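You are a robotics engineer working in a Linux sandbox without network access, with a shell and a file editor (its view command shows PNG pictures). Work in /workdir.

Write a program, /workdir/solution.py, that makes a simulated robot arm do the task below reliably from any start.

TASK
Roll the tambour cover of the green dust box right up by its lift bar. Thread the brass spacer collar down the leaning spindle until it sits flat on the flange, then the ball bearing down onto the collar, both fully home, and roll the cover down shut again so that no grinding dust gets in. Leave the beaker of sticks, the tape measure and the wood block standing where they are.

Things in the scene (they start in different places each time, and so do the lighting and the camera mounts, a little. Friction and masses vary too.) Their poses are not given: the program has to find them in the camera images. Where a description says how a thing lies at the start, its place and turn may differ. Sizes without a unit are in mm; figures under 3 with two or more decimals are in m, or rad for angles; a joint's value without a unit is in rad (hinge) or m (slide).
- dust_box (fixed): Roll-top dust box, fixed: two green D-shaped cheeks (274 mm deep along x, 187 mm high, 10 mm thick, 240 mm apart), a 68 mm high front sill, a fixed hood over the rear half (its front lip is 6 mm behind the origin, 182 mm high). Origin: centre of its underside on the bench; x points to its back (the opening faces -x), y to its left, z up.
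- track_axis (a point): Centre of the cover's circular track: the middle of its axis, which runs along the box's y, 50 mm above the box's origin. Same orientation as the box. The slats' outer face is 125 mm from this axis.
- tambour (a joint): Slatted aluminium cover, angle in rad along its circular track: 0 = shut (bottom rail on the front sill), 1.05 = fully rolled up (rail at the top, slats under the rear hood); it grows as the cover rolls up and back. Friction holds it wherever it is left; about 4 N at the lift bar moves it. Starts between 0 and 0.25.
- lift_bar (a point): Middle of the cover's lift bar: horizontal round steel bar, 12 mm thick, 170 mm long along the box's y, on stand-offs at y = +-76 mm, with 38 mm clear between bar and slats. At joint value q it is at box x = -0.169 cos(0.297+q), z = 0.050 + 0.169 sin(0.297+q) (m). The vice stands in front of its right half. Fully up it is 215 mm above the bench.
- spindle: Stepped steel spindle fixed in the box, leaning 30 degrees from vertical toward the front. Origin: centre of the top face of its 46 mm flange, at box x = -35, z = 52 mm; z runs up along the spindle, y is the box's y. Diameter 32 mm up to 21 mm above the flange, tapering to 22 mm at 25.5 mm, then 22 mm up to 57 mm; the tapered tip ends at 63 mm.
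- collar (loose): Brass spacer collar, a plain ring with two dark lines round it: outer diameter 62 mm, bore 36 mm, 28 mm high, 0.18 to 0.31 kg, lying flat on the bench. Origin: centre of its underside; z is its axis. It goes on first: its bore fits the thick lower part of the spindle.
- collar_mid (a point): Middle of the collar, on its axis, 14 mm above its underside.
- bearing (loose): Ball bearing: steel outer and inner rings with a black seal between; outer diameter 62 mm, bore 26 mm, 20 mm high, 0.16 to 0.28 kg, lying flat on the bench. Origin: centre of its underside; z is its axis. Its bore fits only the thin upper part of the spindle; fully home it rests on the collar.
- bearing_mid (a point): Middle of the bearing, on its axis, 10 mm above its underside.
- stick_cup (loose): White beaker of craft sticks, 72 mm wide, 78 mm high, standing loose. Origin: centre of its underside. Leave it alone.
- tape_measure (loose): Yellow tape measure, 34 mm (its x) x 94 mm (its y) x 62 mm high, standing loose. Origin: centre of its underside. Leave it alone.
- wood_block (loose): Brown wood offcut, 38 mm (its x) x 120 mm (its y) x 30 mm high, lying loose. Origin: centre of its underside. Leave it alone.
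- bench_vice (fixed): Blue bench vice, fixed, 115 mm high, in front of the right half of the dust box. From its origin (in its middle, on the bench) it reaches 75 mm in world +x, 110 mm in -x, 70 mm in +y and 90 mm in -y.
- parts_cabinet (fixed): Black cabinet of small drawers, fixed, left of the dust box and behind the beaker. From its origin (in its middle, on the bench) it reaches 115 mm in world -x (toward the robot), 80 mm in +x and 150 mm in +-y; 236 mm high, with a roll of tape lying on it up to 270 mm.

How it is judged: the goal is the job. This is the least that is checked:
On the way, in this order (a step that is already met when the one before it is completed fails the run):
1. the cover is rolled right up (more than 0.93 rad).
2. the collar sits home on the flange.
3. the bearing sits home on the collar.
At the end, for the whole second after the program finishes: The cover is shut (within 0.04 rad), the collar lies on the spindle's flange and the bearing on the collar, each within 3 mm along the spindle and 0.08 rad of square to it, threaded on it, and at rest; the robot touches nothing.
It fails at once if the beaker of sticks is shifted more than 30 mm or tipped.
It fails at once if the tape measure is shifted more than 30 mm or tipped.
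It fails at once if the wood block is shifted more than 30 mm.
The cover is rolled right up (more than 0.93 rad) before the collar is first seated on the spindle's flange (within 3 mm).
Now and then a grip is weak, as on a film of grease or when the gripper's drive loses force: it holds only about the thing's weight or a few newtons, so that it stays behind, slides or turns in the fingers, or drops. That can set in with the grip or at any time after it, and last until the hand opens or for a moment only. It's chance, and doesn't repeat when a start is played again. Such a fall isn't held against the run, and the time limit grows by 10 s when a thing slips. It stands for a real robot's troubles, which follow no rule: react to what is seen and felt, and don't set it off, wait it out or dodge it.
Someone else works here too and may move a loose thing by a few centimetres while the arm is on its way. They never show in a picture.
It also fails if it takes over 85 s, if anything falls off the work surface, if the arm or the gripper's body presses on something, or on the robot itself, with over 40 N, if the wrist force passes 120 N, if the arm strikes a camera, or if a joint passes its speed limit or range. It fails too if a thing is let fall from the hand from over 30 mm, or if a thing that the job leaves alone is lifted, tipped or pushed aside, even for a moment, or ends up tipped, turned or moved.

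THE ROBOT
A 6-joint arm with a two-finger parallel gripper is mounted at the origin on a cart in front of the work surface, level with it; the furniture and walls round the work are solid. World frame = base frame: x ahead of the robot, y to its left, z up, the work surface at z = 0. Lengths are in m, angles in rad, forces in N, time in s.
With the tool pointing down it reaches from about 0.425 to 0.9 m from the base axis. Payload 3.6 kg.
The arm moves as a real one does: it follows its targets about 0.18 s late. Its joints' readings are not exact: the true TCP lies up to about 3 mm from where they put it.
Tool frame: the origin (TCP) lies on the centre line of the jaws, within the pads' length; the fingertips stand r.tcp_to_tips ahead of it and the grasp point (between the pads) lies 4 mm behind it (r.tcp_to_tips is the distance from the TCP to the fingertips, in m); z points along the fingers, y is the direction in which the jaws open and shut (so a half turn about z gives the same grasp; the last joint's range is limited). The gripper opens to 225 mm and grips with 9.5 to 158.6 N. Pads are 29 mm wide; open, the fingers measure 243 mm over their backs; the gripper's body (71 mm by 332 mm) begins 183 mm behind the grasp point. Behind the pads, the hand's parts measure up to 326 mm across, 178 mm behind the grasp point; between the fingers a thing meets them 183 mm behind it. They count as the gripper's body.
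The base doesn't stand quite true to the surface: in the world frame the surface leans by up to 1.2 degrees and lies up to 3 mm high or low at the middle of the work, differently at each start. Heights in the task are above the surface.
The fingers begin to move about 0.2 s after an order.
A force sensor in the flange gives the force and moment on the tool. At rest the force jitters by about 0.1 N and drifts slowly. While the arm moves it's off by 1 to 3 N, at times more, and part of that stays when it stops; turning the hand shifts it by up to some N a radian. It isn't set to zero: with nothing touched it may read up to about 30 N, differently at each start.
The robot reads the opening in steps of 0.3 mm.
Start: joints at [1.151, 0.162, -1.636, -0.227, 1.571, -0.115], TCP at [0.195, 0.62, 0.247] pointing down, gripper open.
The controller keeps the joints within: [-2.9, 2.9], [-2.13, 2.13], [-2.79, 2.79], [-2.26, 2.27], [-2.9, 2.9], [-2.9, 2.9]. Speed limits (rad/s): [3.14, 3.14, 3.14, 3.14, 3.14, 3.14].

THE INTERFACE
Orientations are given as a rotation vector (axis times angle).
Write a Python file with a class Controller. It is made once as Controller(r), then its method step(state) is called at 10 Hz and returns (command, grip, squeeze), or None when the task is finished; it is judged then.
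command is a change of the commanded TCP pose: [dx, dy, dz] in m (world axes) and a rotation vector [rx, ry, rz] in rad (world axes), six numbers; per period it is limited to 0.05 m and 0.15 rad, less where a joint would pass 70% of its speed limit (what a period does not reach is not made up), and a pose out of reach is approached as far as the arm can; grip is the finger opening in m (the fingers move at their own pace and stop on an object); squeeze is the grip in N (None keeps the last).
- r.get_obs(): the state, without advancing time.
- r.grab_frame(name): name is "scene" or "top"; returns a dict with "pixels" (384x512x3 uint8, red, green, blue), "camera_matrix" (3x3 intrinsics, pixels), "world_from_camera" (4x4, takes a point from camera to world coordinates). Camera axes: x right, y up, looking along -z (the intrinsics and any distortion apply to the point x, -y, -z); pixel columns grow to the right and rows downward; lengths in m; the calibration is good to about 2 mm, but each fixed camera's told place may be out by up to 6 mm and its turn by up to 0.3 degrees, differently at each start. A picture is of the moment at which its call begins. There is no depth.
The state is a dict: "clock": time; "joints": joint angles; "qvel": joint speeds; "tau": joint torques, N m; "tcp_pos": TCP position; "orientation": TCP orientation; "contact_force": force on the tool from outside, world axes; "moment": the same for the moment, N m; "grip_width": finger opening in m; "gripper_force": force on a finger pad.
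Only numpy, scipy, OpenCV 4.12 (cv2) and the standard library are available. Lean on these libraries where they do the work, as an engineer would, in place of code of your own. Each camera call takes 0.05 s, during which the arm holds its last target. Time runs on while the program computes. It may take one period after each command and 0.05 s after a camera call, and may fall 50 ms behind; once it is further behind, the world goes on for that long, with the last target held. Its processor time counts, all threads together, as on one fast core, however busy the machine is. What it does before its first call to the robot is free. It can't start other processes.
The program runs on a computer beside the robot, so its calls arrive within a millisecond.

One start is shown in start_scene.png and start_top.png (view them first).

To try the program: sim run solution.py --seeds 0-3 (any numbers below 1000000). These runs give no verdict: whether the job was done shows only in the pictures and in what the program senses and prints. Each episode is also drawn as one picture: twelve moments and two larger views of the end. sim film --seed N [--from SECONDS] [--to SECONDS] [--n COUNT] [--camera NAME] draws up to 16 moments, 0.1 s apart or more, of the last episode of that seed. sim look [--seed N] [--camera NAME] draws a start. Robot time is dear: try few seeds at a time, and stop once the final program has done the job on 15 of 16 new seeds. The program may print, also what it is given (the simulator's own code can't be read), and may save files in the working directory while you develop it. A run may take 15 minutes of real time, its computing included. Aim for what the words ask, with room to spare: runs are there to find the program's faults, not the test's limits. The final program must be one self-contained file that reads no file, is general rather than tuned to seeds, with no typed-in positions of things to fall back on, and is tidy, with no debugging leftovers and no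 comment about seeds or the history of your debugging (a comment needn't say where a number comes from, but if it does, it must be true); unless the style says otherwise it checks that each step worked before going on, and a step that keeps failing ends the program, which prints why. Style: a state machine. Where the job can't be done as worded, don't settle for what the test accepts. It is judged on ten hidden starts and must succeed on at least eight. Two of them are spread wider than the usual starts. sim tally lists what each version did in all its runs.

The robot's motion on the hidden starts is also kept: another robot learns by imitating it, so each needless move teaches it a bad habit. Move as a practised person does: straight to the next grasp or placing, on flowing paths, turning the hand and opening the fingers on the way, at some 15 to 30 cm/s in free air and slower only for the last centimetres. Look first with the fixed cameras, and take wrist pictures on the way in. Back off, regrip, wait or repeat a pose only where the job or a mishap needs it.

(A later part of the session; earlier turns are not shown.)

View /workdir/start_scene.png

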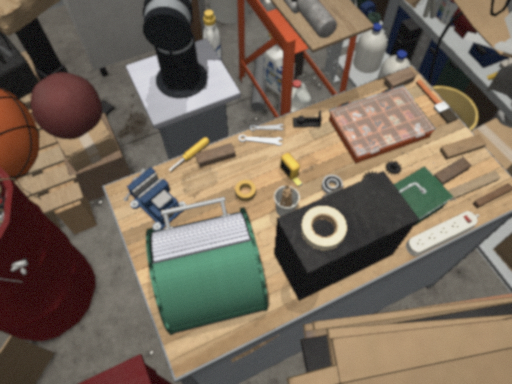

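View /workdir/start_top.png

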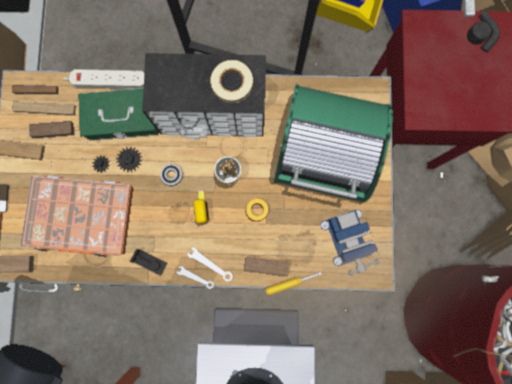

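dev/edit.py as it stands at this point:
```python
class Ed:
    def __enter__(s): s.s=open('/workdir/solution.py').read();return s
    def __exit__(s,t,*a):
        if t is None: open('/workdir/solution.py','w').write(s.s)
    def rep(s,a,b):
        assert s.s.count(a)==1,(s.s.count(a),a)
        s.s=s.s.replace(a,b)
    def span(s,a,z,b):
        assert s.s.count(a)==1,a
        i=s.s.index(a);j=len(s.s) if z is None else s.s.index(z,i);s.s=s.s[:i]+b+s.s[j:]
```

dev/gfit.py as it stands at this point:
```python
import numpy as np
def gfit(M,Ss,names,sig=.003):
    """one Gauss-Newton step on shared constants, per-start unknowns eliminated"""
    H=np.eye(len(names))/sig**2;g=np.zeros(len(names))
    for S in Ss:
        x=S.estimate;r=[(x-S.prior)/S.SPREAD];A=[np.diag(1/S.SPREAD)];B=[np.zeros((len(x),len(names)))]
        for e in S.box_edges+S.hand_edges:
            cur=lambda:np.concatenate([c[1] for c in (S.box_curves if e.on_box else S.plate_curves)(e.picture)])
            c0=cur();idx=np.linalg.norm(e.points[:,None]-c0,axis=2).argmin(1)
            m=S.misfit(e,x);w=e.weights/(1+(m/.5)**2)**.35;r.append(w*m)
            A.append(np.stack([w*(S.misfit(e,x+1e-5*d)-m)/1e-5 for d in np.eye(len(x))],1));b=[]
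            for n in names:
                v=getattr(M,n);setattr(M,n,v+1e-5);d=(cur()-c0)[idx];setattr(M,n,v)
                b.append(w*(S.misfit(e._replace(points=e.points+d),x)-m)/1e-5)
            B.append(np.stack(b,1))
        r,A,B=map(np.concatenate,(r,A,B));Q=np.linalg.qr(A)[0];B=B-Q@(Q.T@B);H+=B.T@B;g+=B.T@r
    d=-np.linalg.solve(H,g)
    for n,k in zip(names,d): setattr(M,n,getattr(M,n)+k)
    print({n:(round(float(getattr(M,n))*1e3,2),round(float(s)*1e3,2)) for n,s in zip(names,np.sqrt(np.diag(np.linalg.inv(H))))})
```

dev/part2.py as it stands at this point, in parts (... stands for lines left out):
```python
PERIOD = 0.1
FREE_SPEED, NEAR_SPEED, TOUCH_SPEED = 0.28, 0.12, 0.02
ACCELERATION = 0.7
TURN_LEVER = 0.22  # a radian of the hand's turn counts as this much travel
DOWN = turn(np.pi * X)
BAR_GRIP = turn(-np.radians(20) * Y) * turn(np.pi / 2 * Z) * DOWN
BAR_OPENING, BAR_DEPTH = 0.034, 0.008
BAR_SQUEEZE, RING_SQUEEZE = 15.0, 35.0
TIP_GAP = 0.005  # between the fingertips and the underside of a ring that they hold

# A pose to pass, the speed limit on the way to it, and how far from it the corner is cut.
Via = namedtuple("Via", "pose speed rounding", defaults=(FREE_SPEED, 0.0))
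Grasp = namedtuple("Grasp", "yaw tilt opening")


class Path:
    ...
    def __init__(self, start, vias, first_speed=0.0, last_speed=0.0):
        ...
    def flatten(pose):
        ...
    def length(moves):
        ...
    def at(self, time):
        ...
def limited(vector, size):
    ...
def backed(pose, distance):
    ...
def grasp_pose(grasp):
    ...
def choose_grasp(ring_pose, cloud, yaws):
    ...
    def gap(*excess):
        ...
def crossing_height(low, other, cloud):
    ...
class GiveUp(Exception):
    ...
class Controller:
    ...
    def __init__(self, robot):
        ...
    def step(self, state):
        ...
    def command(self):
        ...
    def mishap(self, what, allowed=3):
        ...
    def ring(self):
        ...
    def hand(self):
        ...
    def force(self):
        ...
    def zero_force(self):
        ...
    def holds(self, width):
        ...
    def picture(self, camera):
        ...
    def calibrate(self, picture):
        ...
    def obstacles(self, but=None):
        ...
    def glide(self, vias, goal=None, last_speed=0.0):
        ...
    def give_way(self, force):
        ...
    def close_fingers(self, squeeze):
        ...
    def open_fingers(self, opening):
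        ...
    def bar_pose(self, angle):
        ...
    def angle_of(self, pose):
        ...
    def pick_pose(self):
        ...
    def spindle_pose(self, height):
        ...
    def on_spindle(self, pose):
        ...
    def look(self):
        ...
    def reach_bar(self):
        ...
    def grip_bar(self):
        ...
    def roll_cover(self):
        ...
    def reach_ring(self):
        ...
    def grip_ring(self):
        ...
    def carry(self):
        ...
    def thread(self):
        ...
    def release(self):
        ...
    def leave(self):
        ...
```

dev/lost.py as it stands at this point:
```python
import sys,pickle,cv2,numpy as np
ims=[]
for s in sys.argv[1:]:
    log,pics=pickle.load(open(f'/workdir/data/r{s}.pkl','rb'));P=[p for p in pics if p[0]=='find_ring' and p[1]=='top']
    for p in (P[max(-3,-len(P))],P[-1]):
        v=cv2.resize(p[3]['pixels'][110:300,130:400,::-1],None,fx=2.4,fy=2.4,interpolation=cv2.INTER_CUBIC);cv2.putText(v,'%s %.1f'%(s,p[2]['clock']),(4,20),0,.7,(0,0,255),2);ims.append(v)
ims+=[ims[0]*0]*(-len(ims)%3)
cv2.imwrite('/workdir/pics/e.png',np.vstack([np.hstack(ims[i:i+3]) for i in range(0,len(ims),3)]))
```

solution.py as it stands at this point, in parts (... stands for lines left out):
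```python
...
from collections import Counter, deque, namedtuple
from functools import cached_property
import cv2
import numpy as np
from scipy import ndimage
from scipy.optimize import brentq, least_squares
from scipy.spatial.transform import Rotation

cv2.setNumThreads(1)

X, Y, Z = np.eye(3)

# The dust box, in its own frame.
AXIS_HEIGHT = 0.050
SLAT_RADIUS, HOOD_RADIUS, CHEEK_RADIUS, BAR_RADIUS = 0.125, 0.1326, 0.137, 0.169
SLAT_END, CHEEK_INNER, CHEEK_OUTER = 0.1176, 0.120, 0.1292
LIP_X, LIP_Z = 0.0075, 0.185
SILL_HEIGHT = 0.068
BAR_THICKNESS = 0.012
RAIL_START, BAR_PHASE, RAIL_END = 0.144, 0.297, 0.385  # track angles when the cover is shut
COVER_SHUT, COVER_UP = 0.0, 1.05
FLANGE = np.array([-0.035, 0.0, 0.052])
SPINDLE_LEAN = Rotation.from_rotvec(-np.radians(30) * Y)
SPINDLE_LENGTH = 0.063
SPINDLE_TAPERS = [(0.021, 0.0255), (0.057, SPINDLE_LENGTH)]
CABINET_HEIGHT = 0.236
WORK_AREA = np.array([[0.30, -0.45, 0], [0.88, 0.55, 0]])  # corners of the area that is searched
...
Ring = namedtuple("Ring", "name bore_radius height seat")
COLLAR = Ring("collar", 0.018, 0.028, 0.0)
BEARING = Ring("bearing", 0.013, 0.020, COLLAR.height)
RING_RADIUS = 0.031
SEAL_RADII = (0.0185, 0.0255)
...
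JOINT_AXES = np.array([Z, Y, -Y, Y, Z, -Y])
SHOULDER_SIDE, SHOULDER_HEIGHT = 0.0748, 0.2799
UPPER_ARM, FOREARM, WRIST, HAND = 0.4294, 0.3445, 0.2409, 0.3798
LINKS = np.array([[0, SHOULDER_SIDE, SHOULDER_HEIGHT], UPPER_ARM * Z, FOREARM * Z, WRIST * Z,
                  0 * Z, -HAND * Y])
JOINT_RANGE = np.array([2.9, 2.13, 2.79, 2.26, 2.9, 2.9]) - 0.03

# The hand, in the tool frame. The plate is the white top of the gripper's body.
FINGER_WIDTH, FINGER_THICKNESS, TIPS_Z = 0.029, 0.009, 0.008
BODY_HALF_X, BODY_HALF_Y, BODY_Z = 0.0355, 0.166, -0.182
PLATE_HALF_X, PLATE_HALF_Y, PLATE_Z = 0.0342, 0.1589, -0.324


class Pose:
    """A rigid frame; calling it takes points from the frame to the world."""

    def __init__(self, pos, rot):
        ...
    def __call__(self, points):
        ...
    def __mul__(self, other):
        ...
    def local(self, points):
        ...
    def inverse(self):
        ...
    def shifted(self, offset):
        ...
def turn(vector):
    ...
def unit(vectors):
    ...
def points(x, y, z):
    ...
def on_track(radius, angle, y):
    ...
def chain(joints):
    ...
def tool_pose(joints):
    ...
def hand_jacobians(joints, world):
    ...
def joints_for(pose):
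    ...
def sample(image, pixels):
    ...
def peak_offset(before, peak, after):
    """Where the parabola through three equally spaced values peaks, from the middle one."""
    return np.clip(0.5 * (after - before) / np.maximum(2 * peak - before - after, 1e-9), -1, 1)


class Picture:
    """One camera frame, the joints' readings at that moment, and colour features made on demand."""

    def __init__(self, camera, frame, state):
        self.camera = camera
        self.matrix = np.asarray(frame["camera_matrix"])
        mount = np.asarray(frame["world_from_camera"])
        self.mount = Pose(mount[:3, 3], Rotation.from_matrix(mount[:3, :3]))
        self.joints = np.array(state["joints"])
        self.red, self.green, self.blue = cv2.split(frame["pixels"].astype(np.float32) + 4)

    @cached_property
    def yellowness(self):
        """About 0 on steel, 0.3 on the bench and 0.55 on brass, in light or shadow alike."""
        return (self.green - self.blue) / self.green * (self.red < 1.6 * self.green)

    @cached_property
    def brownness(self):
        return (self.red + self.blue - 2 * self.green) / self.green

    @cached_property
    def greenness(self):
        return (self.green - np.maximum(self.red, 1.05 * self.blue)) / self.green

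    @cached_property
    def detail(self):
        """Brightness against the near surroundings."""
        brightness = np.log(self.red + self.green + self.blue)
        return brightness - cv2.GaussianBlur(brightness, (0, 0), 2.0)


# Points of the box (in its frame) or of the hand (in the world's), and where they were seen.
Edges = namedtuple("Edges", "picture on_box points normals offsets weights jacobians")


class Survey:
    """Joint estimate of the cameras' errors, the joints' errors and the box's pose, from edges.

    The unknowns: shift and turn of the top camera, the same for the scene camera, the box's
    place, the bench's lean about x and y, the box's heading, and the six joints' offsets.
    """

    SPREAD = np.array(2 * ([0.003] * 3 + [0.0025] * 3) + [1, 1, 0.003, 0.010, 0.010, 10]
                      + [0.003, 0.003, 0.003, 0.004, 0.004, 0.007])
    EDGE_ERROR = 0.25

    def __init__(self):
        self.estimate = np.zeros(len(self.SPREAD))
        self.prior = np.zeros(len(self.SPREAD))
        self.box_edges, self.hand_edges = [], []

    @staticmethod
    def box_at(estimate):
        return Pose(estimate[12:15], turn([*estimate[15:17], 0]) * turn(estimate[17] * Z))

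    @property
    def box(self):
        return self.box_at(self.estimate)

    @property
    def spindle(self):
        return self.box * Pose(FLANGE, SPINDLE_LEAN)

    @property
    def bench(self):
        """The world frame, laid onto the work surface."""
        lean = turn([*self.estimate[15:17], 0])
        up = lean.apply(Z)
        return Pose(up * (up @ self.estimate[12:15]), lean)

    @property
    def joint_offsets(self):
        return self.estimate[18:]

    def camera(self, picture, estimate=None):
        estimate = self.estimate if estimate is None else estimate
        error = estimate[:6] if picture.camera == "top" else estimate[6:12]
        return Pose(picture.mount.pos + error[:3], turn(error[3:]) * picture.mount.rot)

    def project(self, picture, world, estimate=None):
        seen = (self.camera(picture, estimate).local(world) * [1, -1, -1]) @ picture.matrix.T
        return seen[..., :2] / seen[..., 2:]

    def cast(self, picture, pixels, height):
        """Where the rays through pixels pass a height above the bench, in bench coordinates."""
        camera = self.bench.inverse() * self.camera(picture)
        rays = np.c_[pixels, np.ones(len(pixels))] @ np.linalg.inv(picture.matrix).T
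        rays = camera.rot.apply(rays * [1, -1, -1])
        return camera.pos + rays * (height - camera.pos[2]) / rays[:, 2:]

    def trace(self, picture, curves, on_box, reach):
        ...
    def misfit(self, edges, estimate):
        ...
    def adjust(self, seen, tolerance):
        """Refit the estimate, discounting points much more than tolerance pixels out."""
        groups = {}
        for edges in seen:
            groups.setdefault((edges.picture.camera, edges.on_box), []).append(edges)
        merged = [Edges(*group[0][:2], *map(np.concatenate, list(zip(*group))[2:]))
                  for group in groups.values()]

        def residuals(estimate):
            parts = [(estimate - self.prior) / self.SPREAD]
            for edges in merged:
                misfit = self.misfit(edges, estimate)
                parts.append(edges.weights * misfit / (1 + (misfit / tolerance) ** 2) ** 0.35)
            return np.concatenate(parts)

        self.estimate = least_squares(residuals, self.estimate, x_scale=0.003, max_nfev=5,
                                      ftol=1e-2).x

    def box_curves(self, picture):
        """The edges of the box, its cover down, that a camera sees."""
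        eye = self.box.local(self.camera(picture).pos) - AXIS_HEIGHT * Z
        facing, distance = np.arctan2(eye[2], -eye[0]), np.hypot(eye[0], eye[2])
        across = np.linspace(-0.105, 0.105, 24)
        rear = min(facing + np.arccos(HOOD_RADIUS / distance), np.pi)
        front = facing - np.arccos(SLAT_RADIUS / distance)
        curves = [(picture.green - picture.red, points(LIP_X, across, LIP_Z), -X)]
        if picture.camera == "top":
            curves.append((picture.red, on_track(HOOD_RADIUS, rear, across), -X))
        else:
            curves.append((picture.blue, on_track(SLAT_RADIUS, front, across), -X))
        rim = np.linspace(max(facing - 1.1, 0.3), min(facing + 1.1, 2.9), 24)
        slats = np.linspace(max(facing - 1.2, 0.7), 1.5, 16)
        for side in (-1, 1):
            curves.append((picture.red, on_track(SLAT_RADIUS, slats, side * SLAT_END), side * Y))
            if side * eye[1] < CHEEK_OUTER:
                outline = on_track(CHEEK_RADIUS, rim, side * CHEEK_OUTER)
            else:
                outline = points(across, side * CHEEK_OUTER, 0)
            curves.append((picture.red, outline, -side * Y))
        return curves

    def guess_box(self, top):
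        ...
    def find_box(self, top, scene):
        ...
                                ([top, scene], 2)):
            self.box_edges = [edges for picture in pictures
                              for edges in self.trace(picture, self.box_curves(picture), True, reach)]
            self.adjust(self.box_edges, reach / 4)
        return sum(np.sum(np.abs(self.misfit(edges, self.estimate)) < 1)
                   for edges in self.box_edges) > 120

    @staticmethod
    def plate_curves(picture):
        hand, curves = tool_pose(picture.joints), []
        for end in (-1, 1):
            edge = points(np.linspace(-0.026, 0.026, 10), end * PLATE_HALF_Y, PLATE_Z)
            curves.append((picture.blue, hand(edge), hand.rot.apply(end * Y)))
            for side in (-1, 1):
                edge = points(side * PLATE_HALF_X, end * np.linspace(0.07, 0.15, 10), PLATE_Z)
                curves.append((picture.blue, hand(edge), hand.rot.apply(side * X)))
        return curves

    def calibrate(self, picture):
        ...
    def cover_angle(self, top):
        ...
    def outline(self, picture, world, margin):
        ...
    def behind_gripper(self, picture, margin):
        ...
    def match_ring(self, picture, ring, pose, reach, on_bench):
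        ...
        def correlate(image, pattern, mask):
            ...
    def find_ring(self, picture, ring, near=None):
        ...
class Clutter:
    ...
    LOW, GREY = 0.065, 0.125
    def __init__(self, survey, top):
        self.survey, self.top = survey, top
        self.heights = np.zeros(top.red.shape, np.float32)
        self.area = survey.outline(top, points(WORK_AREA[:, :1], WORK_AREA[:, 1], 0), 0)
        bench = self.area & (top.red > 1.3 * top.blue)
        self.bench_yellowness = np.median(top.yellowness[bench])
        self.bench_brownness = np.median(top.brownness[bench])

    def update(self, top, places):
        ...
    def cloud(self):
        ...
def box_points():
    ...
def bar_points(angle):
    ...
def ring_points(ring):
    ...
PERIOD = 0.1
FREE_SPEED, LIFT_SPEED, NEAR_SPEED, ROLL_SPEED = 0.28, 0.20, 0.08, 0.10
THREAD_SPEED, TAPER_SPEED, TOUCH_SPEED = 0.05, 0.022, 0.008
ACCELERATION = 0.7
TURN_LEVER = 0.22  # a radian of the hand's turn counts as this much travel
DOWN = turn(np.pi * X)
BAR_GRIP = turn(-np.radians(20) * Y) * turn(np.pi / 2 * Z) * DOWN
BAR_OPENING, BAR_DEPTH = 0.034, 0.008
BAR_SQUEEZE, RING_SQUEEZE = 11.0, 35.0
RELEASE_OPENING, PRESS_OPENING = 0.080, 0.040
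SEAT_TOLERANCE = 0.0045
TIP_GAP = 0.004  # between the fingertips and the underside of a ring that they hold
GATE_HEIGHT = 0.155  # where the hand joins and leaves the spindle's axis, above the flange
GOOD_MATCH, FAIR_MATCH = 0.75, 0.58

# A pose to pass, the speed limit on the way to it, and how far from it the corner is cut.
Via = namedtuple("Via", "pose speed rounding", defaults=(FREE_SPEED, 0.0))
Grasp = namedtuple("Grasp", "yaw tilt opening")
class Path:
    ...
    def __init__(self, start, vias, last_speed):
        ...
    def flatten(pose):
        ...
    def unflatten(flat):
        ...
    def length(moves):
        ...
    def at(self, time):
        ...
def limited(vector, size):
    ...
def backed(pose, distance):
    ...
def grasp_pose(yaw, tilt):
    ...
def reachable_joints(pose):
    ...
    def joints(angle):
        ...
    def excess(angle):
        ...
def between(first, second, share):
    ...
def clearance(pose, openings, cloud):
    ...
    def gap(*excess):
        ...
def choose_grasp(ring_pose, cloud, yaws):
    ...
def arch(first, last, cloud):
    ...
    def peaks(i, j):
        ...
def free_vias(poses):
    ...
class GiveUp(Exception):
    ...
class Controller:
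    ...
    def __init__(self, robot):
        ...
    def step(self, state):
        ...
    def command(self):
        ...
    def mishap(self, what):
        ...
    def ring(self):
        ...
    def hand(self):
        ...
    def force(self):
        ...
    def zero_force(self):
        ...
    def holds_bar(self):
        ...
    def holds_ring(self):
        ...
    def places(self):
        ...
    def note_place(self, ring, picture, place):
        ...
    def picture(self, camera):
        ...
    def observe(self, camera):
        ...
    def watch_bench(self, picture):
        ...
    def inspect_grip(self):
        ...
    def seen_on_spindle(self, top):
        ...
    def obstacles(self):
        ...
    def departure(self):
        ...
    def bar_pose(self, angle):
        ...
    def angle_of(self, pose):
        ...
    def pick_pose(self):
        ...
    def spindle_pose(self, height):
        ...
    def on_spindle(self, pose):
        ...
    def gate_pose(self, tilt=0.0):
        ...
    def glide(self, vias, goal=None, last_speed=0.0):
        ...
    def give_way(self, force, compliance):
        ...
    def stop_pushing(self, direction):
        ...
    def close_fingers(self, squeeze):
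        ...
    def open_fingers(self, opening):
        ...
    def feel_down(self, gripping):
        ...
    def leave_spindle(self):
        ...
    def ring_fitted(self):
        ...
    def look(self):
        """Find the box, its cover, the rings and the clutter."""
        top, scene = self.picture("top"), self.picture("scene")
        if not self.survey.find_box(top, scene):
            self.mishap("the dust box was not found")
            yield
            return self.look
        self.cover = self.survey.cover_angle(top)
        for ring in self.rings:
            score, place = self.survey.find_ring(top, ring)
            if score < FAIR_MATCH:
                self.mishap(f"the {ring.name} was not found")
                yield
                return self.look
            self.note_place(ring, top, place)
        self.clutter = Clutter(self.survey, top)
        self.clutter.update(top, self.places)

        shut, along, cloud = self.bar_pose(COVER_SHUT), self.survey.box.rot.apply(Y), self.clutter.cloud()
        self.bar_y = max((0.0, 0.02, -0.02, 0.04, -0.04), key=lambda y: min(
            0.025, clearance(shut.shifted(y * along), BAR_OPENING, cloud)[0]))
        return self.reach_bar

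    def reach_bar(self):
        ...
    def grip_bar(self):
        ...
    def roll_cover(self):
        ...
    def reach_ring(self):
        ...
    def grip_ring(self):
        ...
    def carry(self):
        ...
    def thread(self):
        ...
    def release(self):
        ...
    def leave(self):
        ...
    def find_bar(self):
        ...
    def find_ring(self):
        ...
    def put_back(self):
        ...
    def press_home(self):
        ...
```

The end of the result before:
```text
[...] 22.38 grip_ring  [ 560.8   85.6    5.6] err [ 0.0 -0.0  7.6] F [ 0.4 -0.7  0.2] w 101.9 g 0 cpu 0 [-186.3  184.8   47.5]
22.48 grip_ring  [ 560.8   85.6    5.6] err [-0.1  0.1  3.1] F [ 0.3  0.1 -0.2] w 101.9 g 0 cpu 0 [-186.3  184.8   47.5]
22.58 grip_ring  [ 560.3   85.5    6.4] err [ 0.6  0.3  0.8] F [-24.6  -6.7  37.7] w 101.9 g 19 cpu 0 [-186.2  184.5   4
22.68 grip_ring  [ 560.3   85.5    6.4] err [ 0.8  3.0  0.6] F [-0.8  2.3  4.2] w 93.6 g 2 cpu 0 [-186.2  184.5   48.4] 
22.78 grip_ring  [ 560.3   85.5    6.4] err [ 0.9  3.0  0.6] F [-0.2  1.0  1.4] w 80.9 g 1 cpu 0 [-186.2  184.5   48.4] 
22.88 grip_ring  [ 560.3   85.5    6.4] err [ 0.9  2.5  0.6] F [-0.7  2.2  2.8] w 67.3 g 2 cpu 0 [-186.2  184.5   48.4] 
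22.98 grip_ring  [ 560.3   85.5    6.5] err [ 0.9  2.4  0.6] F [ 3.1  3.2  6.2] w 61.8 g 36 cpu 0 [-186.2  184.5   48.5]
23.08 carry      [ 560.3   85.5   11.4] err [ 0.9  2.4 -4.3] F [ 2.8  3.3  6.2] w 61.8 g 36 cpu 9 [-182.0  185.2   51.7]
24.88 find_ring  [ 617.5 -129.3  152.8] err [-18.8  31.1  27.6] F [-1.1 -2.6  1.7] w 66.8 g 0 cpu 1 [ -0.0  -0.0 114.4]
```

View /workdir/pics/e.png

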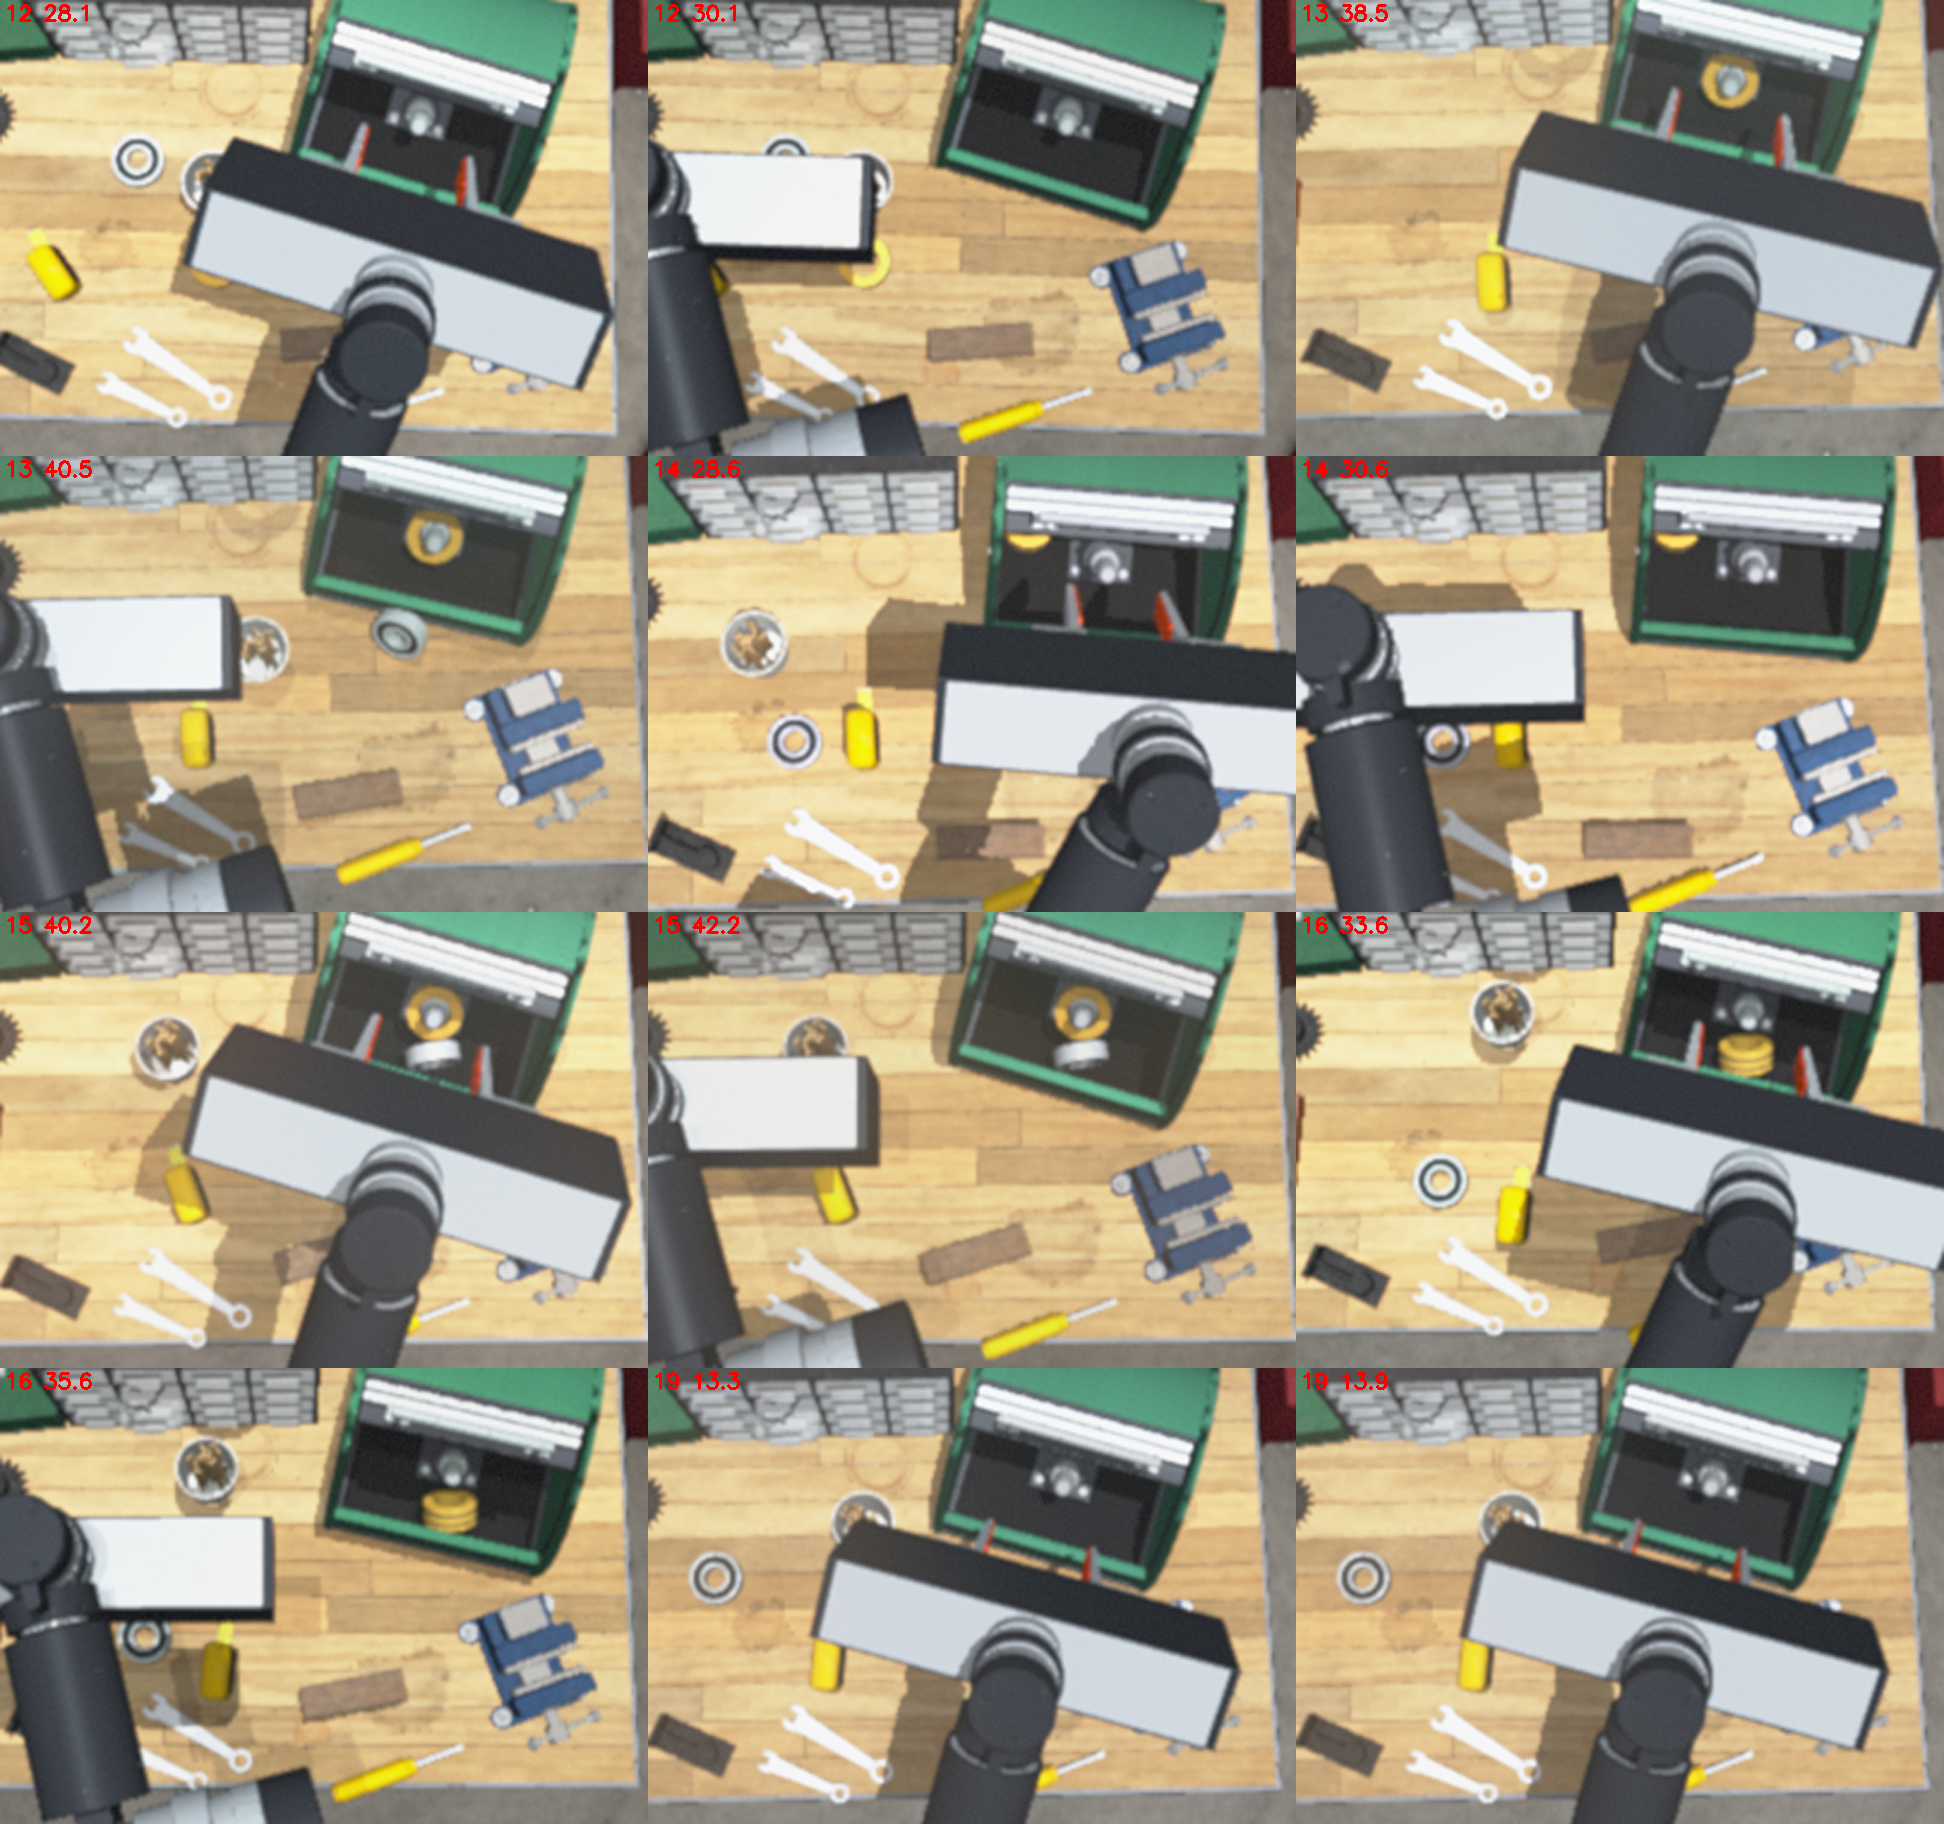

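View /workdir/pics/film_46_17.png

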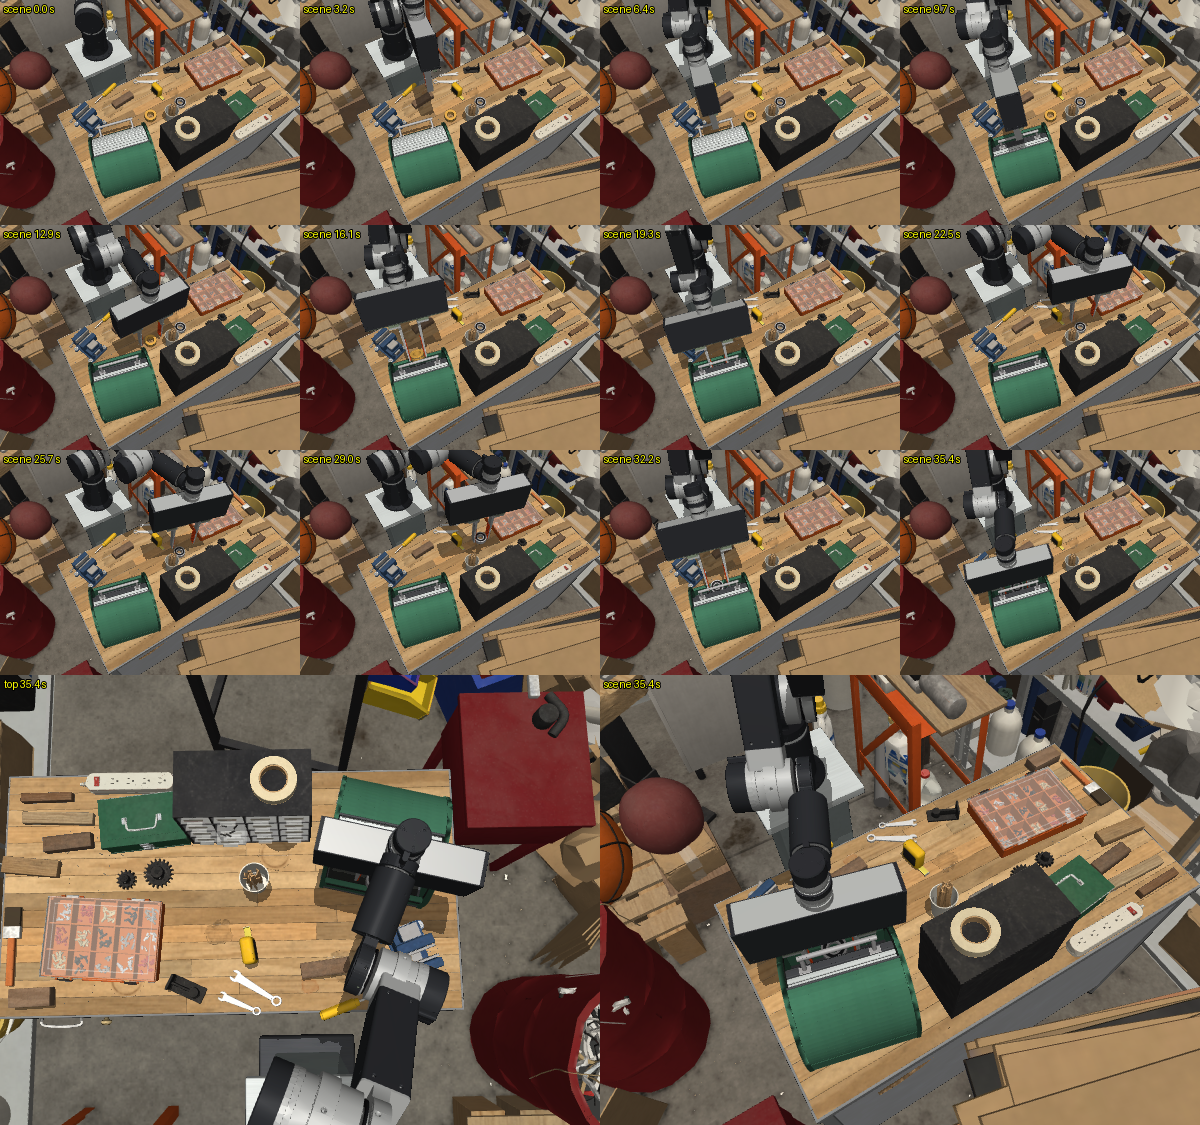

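```bash
cd /workdir; cat > dev/e5.py <<'E'
from edit import Ed
with Ed() as e:
    e.rep("        self.box_edges, self.hand_edges = [], []\n","        self.box_edges, self.hand_edges = [], []\n        self.grain = []  # per camera, a picture and where it shows the same spots of the bench\n")
    e.span("    @property\n    def bench(self)","    @property\n    def joint_offsets",'''    @staticmethod
    def bench_at(estimate):
        """The world frame, laid onto the work surface."""
        lean = turn([*estimate[15:17], 0])
        up = lean.apply(Z)
        return Pose(up * (up @ estimate[12:15]), lean)

    @property
    def bench(self):
        return self.bench_at(self.estimate)

''')
    e.rep("def cast(self, picture, pixels, height):","def cast(self, picture, pixels, height, estimate=None):")
    e.rep("        camera = self.bench.inverse() * self.camera(picture)\n","        estimate = self.estimate if estimate is None else estimate\n        camera = self.bench_at(estimate).inverse() * self.camera(picture, estimate)\n")
    e.span("        def residuals(estimate):","        self.estimate = least_squares",'''        def discounted(misfit):
            return misfit / (1 + (misfit / tolerance) ** 2) ** 0.35

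        def residuals(estimate):
            parts = [(estimate - self.prior) / self.SPREAD]
            parts += [edges.weights * discounted(self.misfit(edges, estimate)) for edges in merged]
            if self.grain:
                first, second = (self.cast(*spots, 0, estimate)[:, 0] for spots in self.grain)
                parts.append(discounted((first - second) / self.PIXEL_SIZE) / self.GRAIN_ERROR)
            return np.concatenate(parts)

''')
    e.rep("    EDGE_ERROR = 0.25\n","    EDGE_ERROR, GRAIN_ERROR = 0.25, 0.3  # in pixels\n    PIXEL_SIZE = 0.003                   # on the bench, roughly\n")
    e.rep('''    @staticmethod
    def plate_curves''','''    def level_bench(self, top, scene):
        """Fit the bench's height and lean to the parallax of its grain between the cameras."""
        cell, half, reach = 0.002, 14, 7
        grid = points(np.arange(*WORK_AREA[:, 0], cell)[:, None], np.arange(*WORK_AREA[:, 1], cell), 0)
        views, bare = [], True
        for picture in (top, scene):
            pixels = self.project(picture, self.bench(grid))
            views.append(sample(picture.detail, pixels))
            bare &= sample(np.float32(picture.woody), pixels) > 0.5
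        bare = ndimage.minimum_filter(bare, (2 * (half + reach) + 1, 2 * half + 1), mode="constant")
        pairs = []
        for i, j in np.argwhere(bare[::half, ::half]) * half:
            columns = slice(j - half, j + half)
            scores = cv2.matchTemplate(views[1][i - half - reach:i + half + reach, columns],
                                       views[0][i - half:i + half, columns], cv2.TM_CCOEFF_NORMED)[:, 0]
            k = 1 + scores[1:-1].argmax()
            if scores[k] > 0.6:
                shift = cell * (k - reach + peak_offset(*scores[k - 1:k + 2]))
                pairs.append([grid[i, j], grid[i, j] + shift * X])
        if len(pairs) >= 5:
            self.grain = [(picture, self.project(picture, self.bench(spots)))
                          for picture, spots in zip((top, scene), zip(*pairs))]
            self.adjust(self.box_edges, 1.0)

    @staticmethod
    def plate_curves''')
    e.rep('''    @cached_property
    def brownness''','''    @cached_property
    def woody(self):
        return (self.red > 1.25 * self.blue) & (self.yellowness > 0.17) & (self.yellowness < 0.45)

    @cached_property
    def brownness''')
    e.rep("self.area & (top.red > 1.3 * top.blue)","self.area & top.woody")
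    e.rep("        self.cover = self.survey.cover_angle(top)\n","        self.survey.level_bench(top, scene)\n        self.cover = self.survey.cover_angle(top)\n")
    e.rep("TIP_GAP = 0.004","TIP_GAP = 0.005")
E
(cd dev; python3 e5.py); cat > dev/t9.py <<'E'
import pickle,glob,sys,time;sys.path.insert(0,'/workdir');sys.path.insert(0,'/workdir/dev')
from solution import *
import solution as M
from gfit import gfit
np.set_printoptions(precision=1,suppress=True,linewidth=200)
D={s:pickle.load(open(f'data/r{s}.pkl','rb')) for s in (0,2,3,5,6,8,9,10,11,12,13,14,15,16,18,19)}
def replay(s,v=True):
    log,pics=D[s];P=[Picture(p[1],p[3],p[2]) for p in pics];S=Survey();S.find_box(*P[:2]);b=S.estimate[14:17]*1e3;t=time.time();S.level_bench(*P[:2]);t=time.time()-t;T=[]
    for p,raw in zip(P[2:],pics[2:]):
        if raw[0] not in('find_ring','END') and all(np.abs(e.picture.joints-p.joints).max()>.2 for e in S.hand_edges if e.picture.camera==p.camera): t0=time.time();S.calibrate(p);T.append(time.time()-t0)
    a,c=(S.cast(*g,0) for g in S.grain);o=[]
    for r in (COLLAR,BEARING):
        _,p=S.find_ring(P[0],r);k,q=S.find_ring(P[1],r,p);o.append((q-p)[:2]*1e3 if k>.85 else '-')
    seats=[];prev=None
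    for l in log:
        if l['state']!=prev:
            H=tool_pose(l['st']['joints']+S.joint_offsets)
            if l['state']=='carry': g=S.bench.local(H.pos)[2]
            if l['state']=='release': seats.append(S.spindle.local(H.pos)[2]-g)
        prev=l['state']
    if v: print(s,len(a),'res %.2f'%((a-c)[:,0].std()*1e3),'old',log[-1]['est'][14:17]*1e3,'new',S.estimate[14:17]*1e3,*o,'seat',np.array(seats)*1e3,'%.0f %.0f ms'%(t*1e3,np.median(T)*1e3),[sum(e.picture.camera==c for e in S.hand_edges) for c in('top','scene')],'%.2f'%np.concatenate([S.misfit(e,S.estimate) for e in S.hand_edges]).std())
    return S
for it in range(3):
    Ss=[replay(s,it!=1) for s in D];E=np.array([S.estimate for S in Ss])*1e3;print(E.mean(0),'\n',E.std(0))
    gfit(M,Ss,['SLAT_END','CHEEK_OUTER','LIP_X','LIP_Z','HOOD_RADIUS','PLATE_HALF_X','PLATE_HALF_Y','PLATE_Z'])
E
OMP_NUM_THREADS=1 python3 dev/t9.py
```

```text
0 26 res 0.47 old [-1.   7.9  0.5] new [-0.9 12.5  1.7] - [-0.2 -0.4] seat [ 0.9 28.9] 101 44 ms [9, 5] 0.26
2 18 res 0.52 old [-3.9 10.1 -4. ] new [-3.8 13.1 -3.4] [-1.   0.3] [-0.   0.2] seat [27.4] 93 44 ms [9, 7] 0.23
3 27 res 0.51 old [ -2.4   4.7 -18.3] new [ -2.3   4.8 -18.3] - [-0.1 -0.1] seat [-0.  28.2] 78 45 ms [8, 8] 0.26
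5 27 res 0.45 old [-6.7 12.6  0. ] new [-6.3 17.4  1.3] - [-0.5 -0.2] seat [ 0.8 28.7] 89 41 ms [7, 5] 0.25
6 32 res 0.44 old [-1.   0.6  6.8] new [-0.7  3.5  9.7] [ 0.3 -0.3] [-0.3 -0.4] seat [-0.4 28. ] 99 37 ms [7, 6] 0.21
8 27 res 0.30 old [-3.8 -1.9  4.1] new [-3.8 -0.4  5. ] [-0.2 -0.3] [-0.3 -0.1] seat [ 0.2 28. ] 86 43 ms [8, 8] 0.23
9 19 res 0.46 old [-2.3 -6.9  7.4] new [ -2.3 -10.4   9.7] [0.5 0.5] [-0.4  1.1] seat [-1.6 26.1] 63 40 ms [7, 7] 0.30
10 22 res 0.22 old [-2.9  6.9 11.5] new [-3.  10.9 12.2] [ 0.1 -1. ] [ 0.3 -0.3] seat [ 1.3 28.3] 73 40 ms [7, 6] 0.24
11 23 res 0.52 old [-4.7 -5.9 -6.5] new [-4.8 -8.1 -9.2] - [ 0.2 -0.1] seat [-1.8 27.2] 72 41 ms [8, 6] 0.35
12 13 res 0.28 old [  3.9  -5.2 -13. ] new [  3.8  -5.8 -12.3] [-0.5 -0.6] [-0.1 -0.6] seat [] 68 43 ms [5, 5] 0.27
13 36 res 0.47 old [-1.6  3.9  8.8] new [-1.6  4.6  8.6] [-0.6 -1.5] [ 0.2 -0.5] seat [-0.1] 82 30 ms [7, 5] 0.25
14 25 res 0.38 old [ 0.4 -5.4 -7.4] new [ 0.4 -6.1 -6.1] [-1.8  1.1] [0.1 1. ] seat [] 64 40 ms [5, 4] 0.21
15 23 res 0.64 old [-8.6 12.  -4.9] new [-8.6 14.3 -3.9] [-0.2 -1.5] [-0.5 -0.3] seat [-0.7] 58 39 ms [7, 9] 0.42
16 27 res 0.76 old [ 1.9 -5.9  0.6] new [ 2.  -4.2  1.4] [-0.2  0.1] [0.  0.1] seat [] 77 43 ms [7, 5] 0.23
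18 21 res 0.35 old [  0.3  -0.4 -15.6] new [  0.4  -2.6 -11.2] [-1.3  1.4] [-0.6  1.4] seat [25.2] 78 43 ms [8, 8] 0.26
19 24 res 0.29 old [-4.4  7.1 -7.1] new [-4.4  6.4 -7.5] [ 0.2 -0.5] [-0.5  0.1] seat [ 0.  26.4] 81 40 ms [8, 8] 0.38
[   0.4   -2.7   -0.2    0.9    0.4    0.5    0.2   -0.9   -0.1   -0.8   -0.5    0.3  707.9 -167.3   -2.2    3.1   -1.4 -245.8    0.9   -3.2    2.2    1.5    0.5    9.5] 
 [ 2.8  2.7  2.2  2.2  1.4  1.6  2.   2.   2.3  2.7  2.2  1.5  8.  13.   3.   8.5  8.8 68.4  1.6  1.3  1.5  2.2  0.8  1.3]
{'SLAT_END': (117.59, 0.08), 'CHEEK_OUTER': (129.05, 0.1), 'LIP_X': (6.72, 0.45), 'LIP_Z': (184.18, 0.62), 'HOOD_RADIUS': (131.65, 0.48), 'PLATE_HALF_X': (34.07, 0.02), 'PLATE_HALF_Y': (158.6, 0.05), 'PLATE_Z': (-325.26, 0.29)}
[  -0.3   -2.6   -0.9    0.9    0.4    0.2   -0.8   -0.2   -0.3   -1.2   -0.1    0.3  707.5 -167.2   -1.2    3.    -1.2 -245.9    0.8   -3.7    1.     2.6    0.7   10. ] 
 [ 2.8  2.7  2.3  2.2  1.4  1.7  2.1  2.   2.3  2.7  2.2  1.5  8.  13.1  3.   8.6  8.8 68.4  1.7  1.1  1.5  2.2  0.7  1.2]
{'SLAT_END': (117.59, 0.08), 'CHEEK_OUTER': (129.04, 0.1), 'LIP_X': (6.6, 0.45), 'LIP_Z': (184.08, 0.62), 'HOOD_RADIUS': (131.5, 0.48), 'PLATE_HALF_X': (34.05, 0.02), 'PLATE_HALF_Y': (158.56, 0.05), 'PLATE_Z': (-325.49, 0.28)}
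0 25 res 0.50 old [-1.   7.9  0.5] new [ 0.3 12.2  2.3] - [-0.2 -0.7] seat [ 1.1 29.2] 78 51 ms [9, 5] 0.24
2 18 res 0.53 old [-3.9 10.1 -4. ] new [-2.5 13.  -2.3] [-0.9  0.1] [-0. -0.] seat [27.8] 82 48 ms [9, 7] 0.22
3 27 res 0.49 old [ -2.4   4.7 -18.3] new [ -1.2   3.9 -17.9] - [ 0.1 -0.1] seat [ 0.  28.4] 97 50 ms [8, 8] 0.24
5 26 res 0.47 old [-6.7 12.6  0. ] new [-5.  17.1  1.4] - [-0.4 -0.3] seat [ 1. 29.] 86 48 ms [7, 5] 0.24
6 32 res 0.47 old [-1.   0.6  6.8] new [0.4 3.2 9.7] [ 0.4 -0.4] [-0.2 -0.4] seat [-0.1 28.2] 72 41 ms [7, 6] 0.21
8 28 res 2.53 old [-3.8 -1.9  4.1] new [-2.3 -0.7  5.5] [-0.1 -0.4] [-0.3 -0.2] seat [ 0.5 28.3] 74 45 ms [8, 8] 0.22
9 19 res 0.45 old [-2.3 -6.9  7.4] new [ -1.1 -10.3  10.1] [0.6 0.3] [-0.4  1. ] seat [-1.1 26.5] 87 50 ms [7, 7] 0.28
10 22 res 0.22 old [-2.9  6.9 11.5] new [-1.7 10.7 12.4] [ 0.2 -1.2] [ 0.4 -0.6] seat [ 1.6 28.7] 80 47 ms [7, 6] 0.23
11 24 res 0.50 old [-4.7 -5.9 -6.5] new [-3.8 -8.8 -8.6] - [ 0.3 -0.3] seat [-1.7 27.5] 80 46 ms [8, 6] 0.35
12 13 res 0.27 old [  3.9  -5.2 -13. ] new [  5.2  -5.7 -12.2] [-0.3 -0.8] [ 0.1 -0.8] seat [] 75 53 ms [5, 5] 0.26
13 36 res 0.50 old [-1.6  3.9  8.8] new [-0.4  4.5  9.1] [-0.5 -1.6] [ 0.2 -0.6] seat [0.2] 81 38 ms [7, 5] 0.24
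14 27 res 0.41 old [ 0.4 -5.4 -7.4] new [ 1.2 -6.5 -6.3] [-1.7  0.9] [0.3 0.7] seat [] 76 48 ms [5, 4] 0.22
15 24 res 0.62 old [-8.6 12.  -4.9] new [-7.2 14.2 -3.7] [-0.1 -1.7] [-0.4 -0.5] seat [-0.4] 78 55 ms [7, 9] 0.42
16 27 res 0.72 old [ 1.9 -5.9  0.6] new [ 3.  -4.5  1.4] [-0.  0.] [0.1 0. ] seat [] 79 48 ms [7, 5] 0.21
18 21 res 0.34 old [  0.3  -0.4 -15.6] new [  1.5  -2.3 -11.6] [-1.2  1.4] [-0.5  1.5] seat [25.6] 78 50 ms [8, 8] 0.26
19 25 res 0.28 old [-4.4  7.1 -7.1] new [-3.1  7.3 -7.9] [ 0.2 -0.7] [-0.4 -0.1] seat [ 0.4 27. ] 90 47 ms [8, 8] 0.38
[  -0.4   -2.6   -0.9    0.9    0.4    0.1   -0.9   -0.2   -0.3   -1.3   -0.1    0.2  707.4 -167.2   -1.     3.    -1.2 -245.9    0.8   -3.8    0.8    2.8    0.7   10. ] 
 [ 2.8  2.7  2.3  2.2  1.4  1.6  2.1  2.   2.3  2.7  2.2  1.5  8.  13.1  3.   8.6  8.8 68.5  1.7  1.1  1.6  2.3  0.7  1.2]
{'SLAT_END': (117.59, 0.08), 'CHEEK_OUTER': (129.03, 0.1), 'LIP_X': (6.59, 0.45), 'LIP_Z': (184.1, 0.62), 'HOOD_RADIUS': (131.5, 0.48), 'PLATE_HALF_X': (34.04, 0.02), 'PLATE_HALF_Y': (158.56, 0.05), 'PLATE_Z': (-325.51, 0.28)}
```

```bash
cd /workdir; sed -i 's/0.1176, 0.120, 0.1292/0.1176, 0.120, 0.129/; s/LIP_X, LIP_Z = 0.0075, 0.185/LIP_X, LIP_Z = 0.0066, 0.184/; s/0.125, 0.1326, 0.137/0.125, 0.1315, 0.137/; s/0.0342, 0.1589, -0.324/0.034, 0.1586, -0.3255/' solution.py
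sed -n '1,/^    return S/p' dev/t9.py > dev/t10.py; cat >> dev/t10.py <<'E'
for s in (15,19):
    S=replay(s);print(S.estimate*1e3)
    for e in S.box_edges+S.hand_edges:
        m=S.misfit(e,S.estimate);raw=[p for p in D[s][1] if np.all(p[2]['joints']==e.picture.joints)][0];print(raw[0],e.picture.camera,'v %.2f'%np.abs(raw[2]['qvel']).max(),len(m),'%.2f'%m.std(),m[::5])
E
OMP_NUM_THREADS=1 python3 dev/t10.py
```

```text
15 24 res 0.62 old [-8.6 12.  -4.9] new [-7.2 14.2 -3.9] [-0.1 -1.7] [-0.3 -0.5] seat [-0.4] 101 60 ms [7, 9] 0.42
[   0.1   -7.    -4.6    1.5   -0.3   -3.4    0.5    5.4    2.8   -7.8   -0.6    3.6  711.3 -157.1   -7.2   14.2   -3.9 -310.2   -3.9   -4.9    1.     6.6    1.4    8. ]
look top v 0.00 128 0.16 [-0.   0.   0.2  0.1  0.1 -0.2 -0.2 -0.2  0.1  0.1  0.4 -0.1  0.1  0.2  0.1  0.   0.3  0.1  0.2  0.2  0.4  0.3  0.1  0.2  0.1 -0.2]
look scene v 0.00 116 0.23 [-0.1 -0.1 -0.2 -0.1 -0.1  0.2  0.5  0.1  0.6  0.1 -0.2 -0.1 -0.  -0.3  0.1  0.1 -0.2 -0.  -0.1  0.1 -0.1  0.3  0.3 -0.2]
reach_bar top v 0.66 47 0.28 [ 0.4 -0.6 -0.1 -0.1  0.2  0.2 -0.1 -0.3  0.1  0.5]
reach_bar top v 0.71 46 0.40 [ 0.4 -0.2  0.  -0.1  0.1  0.1 -0.  -0.3 -0.7 -0.4]
reach_bar top v 0.61 37 0.54 [-0.9 -0.2  0.2  0.2  0.6  0.5 -1.  -0.5]
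reach_bar top v 0.92 30 0.40 [0.  0.  0.4 0.7 0.  0.5]
reach_ring top v 0.43 30 0.31 [-0.2 -0.2 -0.  -0.   0.6  0.6]
reach_ring scene v 1.34 57 0.64 [ 1.   0.4  0.2  0.2 -0.4 -0.2 -0.7 -0.5  0.7  0.9 -1.  -1.1]
reach_ring scene v 1.14 55 0.56 [ 0.8  0.4  0.4 -0.4 -0.4 -0.6 -0.3  0.7  0.3 -0.9 -1. ]
reach_ring scene v 0.67 60 0.25 [-0.1 -0.2 -0.3 -0.7  0.1  0.  -0.1  0.2 -0.  -0.2 -0.1 -0.2]
reach_ring scene v 0.62 58 0.36 [-0.4 -0.5 -0.5 -1.   0.1  0.2  0.1  0.2 -0.4 -0.4 -0.   0. ]
carry top v 0.65 60 0.19 [ 0.1  0.2  0.1  0.2 -0.1 -0.2  0.3  0.1  0.6  0.2 -0.1 -0.1]
release top v 0.00 60 0.15 [ 0.2  0.2 -0.1  0.1  0.   0.   0.4  0.3  0.1  0.5  0.1  0.1]
reach_ring scene v 0.02 59 0.35 [ 0.1 -0.5 -0.   0.   0.  -0.1  0.5  0.6 -0.3 -0.1 -0.1 -0.1]
reach_ring scene v 1.42 55 0.30 [ 0.2  0.2 -0.3  0.1 -0.2  0.  -0.3  0.  -0.6  0.2  0.2]
reach_ring scene v 1.25 56 0.50 [ 0.6  0.4 -0.2 -0.2  0.   0.1 -0.8 -0.5 -0.9 -1.   0.4  0.5]
reach_ring scene v 0.74 60 0.39 [ 0.3  0.2 -0.6 -0.1  0.2 -0.  -0.5 -0.3 -0.4 -0.5  0.2  0.4]
reach_ring scene v 0.41 60 0.42 [-0.6 -0.6 -0.2 -0.4 -0.1 -0.2  0.7  0.7 -0.4 -0.3 -0.2 -0.2]
19 25 res 0.28 old [-4.4  7.1 -7.1] new [-3.   7.3 -8. ] [ 0.2 -0.7] [-0.4 -0.1] seat [ 0.4 27. ] 89 58 ms [8, 8] 0.38
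[   0.3   -8.2   -0.     1.     3.     0.5    1.4    0.4   -0.9    0.7   -4.1   -0.4  703.6 -148.7   -3.     7.3   -8.  -303.1    2.1   -4.7    1.     8.2    0.5    7.4]
look top v 0.00 122 0.17 [-0.1 -0.   0.1  0.1  0.   0.4  0.   0.   0.1  0.2  0.   0.1 -0.1 -0.1 -0.2 -0.1  0.2 -0.1 -0.1  0.2  0.1  0.2  0.1  0.6  0. ]
look scene v 0.00 110 0.23 [ 0.   0.   0.1  0.  -0.1 -0.1 -0.  -0.  -0.2 -0.1 -0.3 -0.4 -0.6 -0.2  0.1 -0.   0.  -0.1  0.   0.2  0.3  0.1]
reach_bar top v 0.68 43 0.29 [ 0.9 -0.2  0.   0.2  0.3  0.1 -0.1  0.4  0.1]
reach_bar top v 0.75 46 0.29 [ 0.2 -0.1 -0.  -0.1  0.2  0.2 -0.  -0.2 -0.5 -0.5]
reach_bar top v 0.64 37 0.54 [-0.4 -0.2  0.2  0.3  0.5  0.8 -1.  -0. ]
reach_bar top v 0.99 30 0.33 [ 0.2  0.1  0.3  0.7 -0.2  0.1]
reach_ring top v 0.46 30 0.18 [-0.2 -0.4 -0.1 -0.4  0.   0.1]
reach_ring scene v 1.38 53 0.28 [ 0.6  0.2  0.3 -0.1 -0.  -0.1  0.  -0.  -0.2 -0.3 -0.4]
reach_ring scene v 1.17 58 0.28 [ 0.2  0.1  0.4  0.1 -0.2 -0.2 -0.3  0.  -0.2 -0.1 -0.5 -0.7]
reach_ring scene v 1.06 59 0.21 [-0.1 -0.3  0.2  0.  -0.1 -0.1 -0.2  0.  -0.3 -0.2 -0.4 -0.5]
reach_ring scene v 0.64 60 0.32 [-0.2 -0.3 -0.2  0.2 -0.2 -0.3  0.2  0.1 -0.5 -0.6 -0.2 -0. ]
reach_ring scene v 0.90 53 0.36 [ 0.1 -0.  -0.7 -0.   0.4  0.4 -0.  -0.3 -0.8  0.3  0.2]
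reach_ring scene v 0.49 57 0.36 [ 0.1  0.2 -0.3 -0.5  0.3  0.   0.2 -0.2 -0.9 -0.7  0.3  0.1]
carry top v 0.92 60 0.29 [ 0.4  0.5  0.2  0.3 -0.2 -0.3  0.1 -0.1  0.5  0.3 -0.   0. ]
thread top v 0.35 60 0.21 [ 0.4  0.5  0.   0.1 -0.  -0.   0.  -0.  -0.1  0.2  0.1  0.1]
release top v 0.00 59 0.15 [ 0.3  0.4 -0.  -0.1  0.  -0.1  0.3  0.2  0.   0.3  0.1  0.2]
reach_ring scene v 0.71 60 0.75 [ 1.2  0.8  0.2 -0.1 -0.2 -0.1 -1.2 -1.5 -0.1  0.4 -0.3 -0.3]
reach_ring scene v 0.43 60 0.36 [-0.3 -0.1 -1.4  0.1  0.2  0.2 -0.5 -0.5 -0.2 -0.5  0.2  0.1]
```

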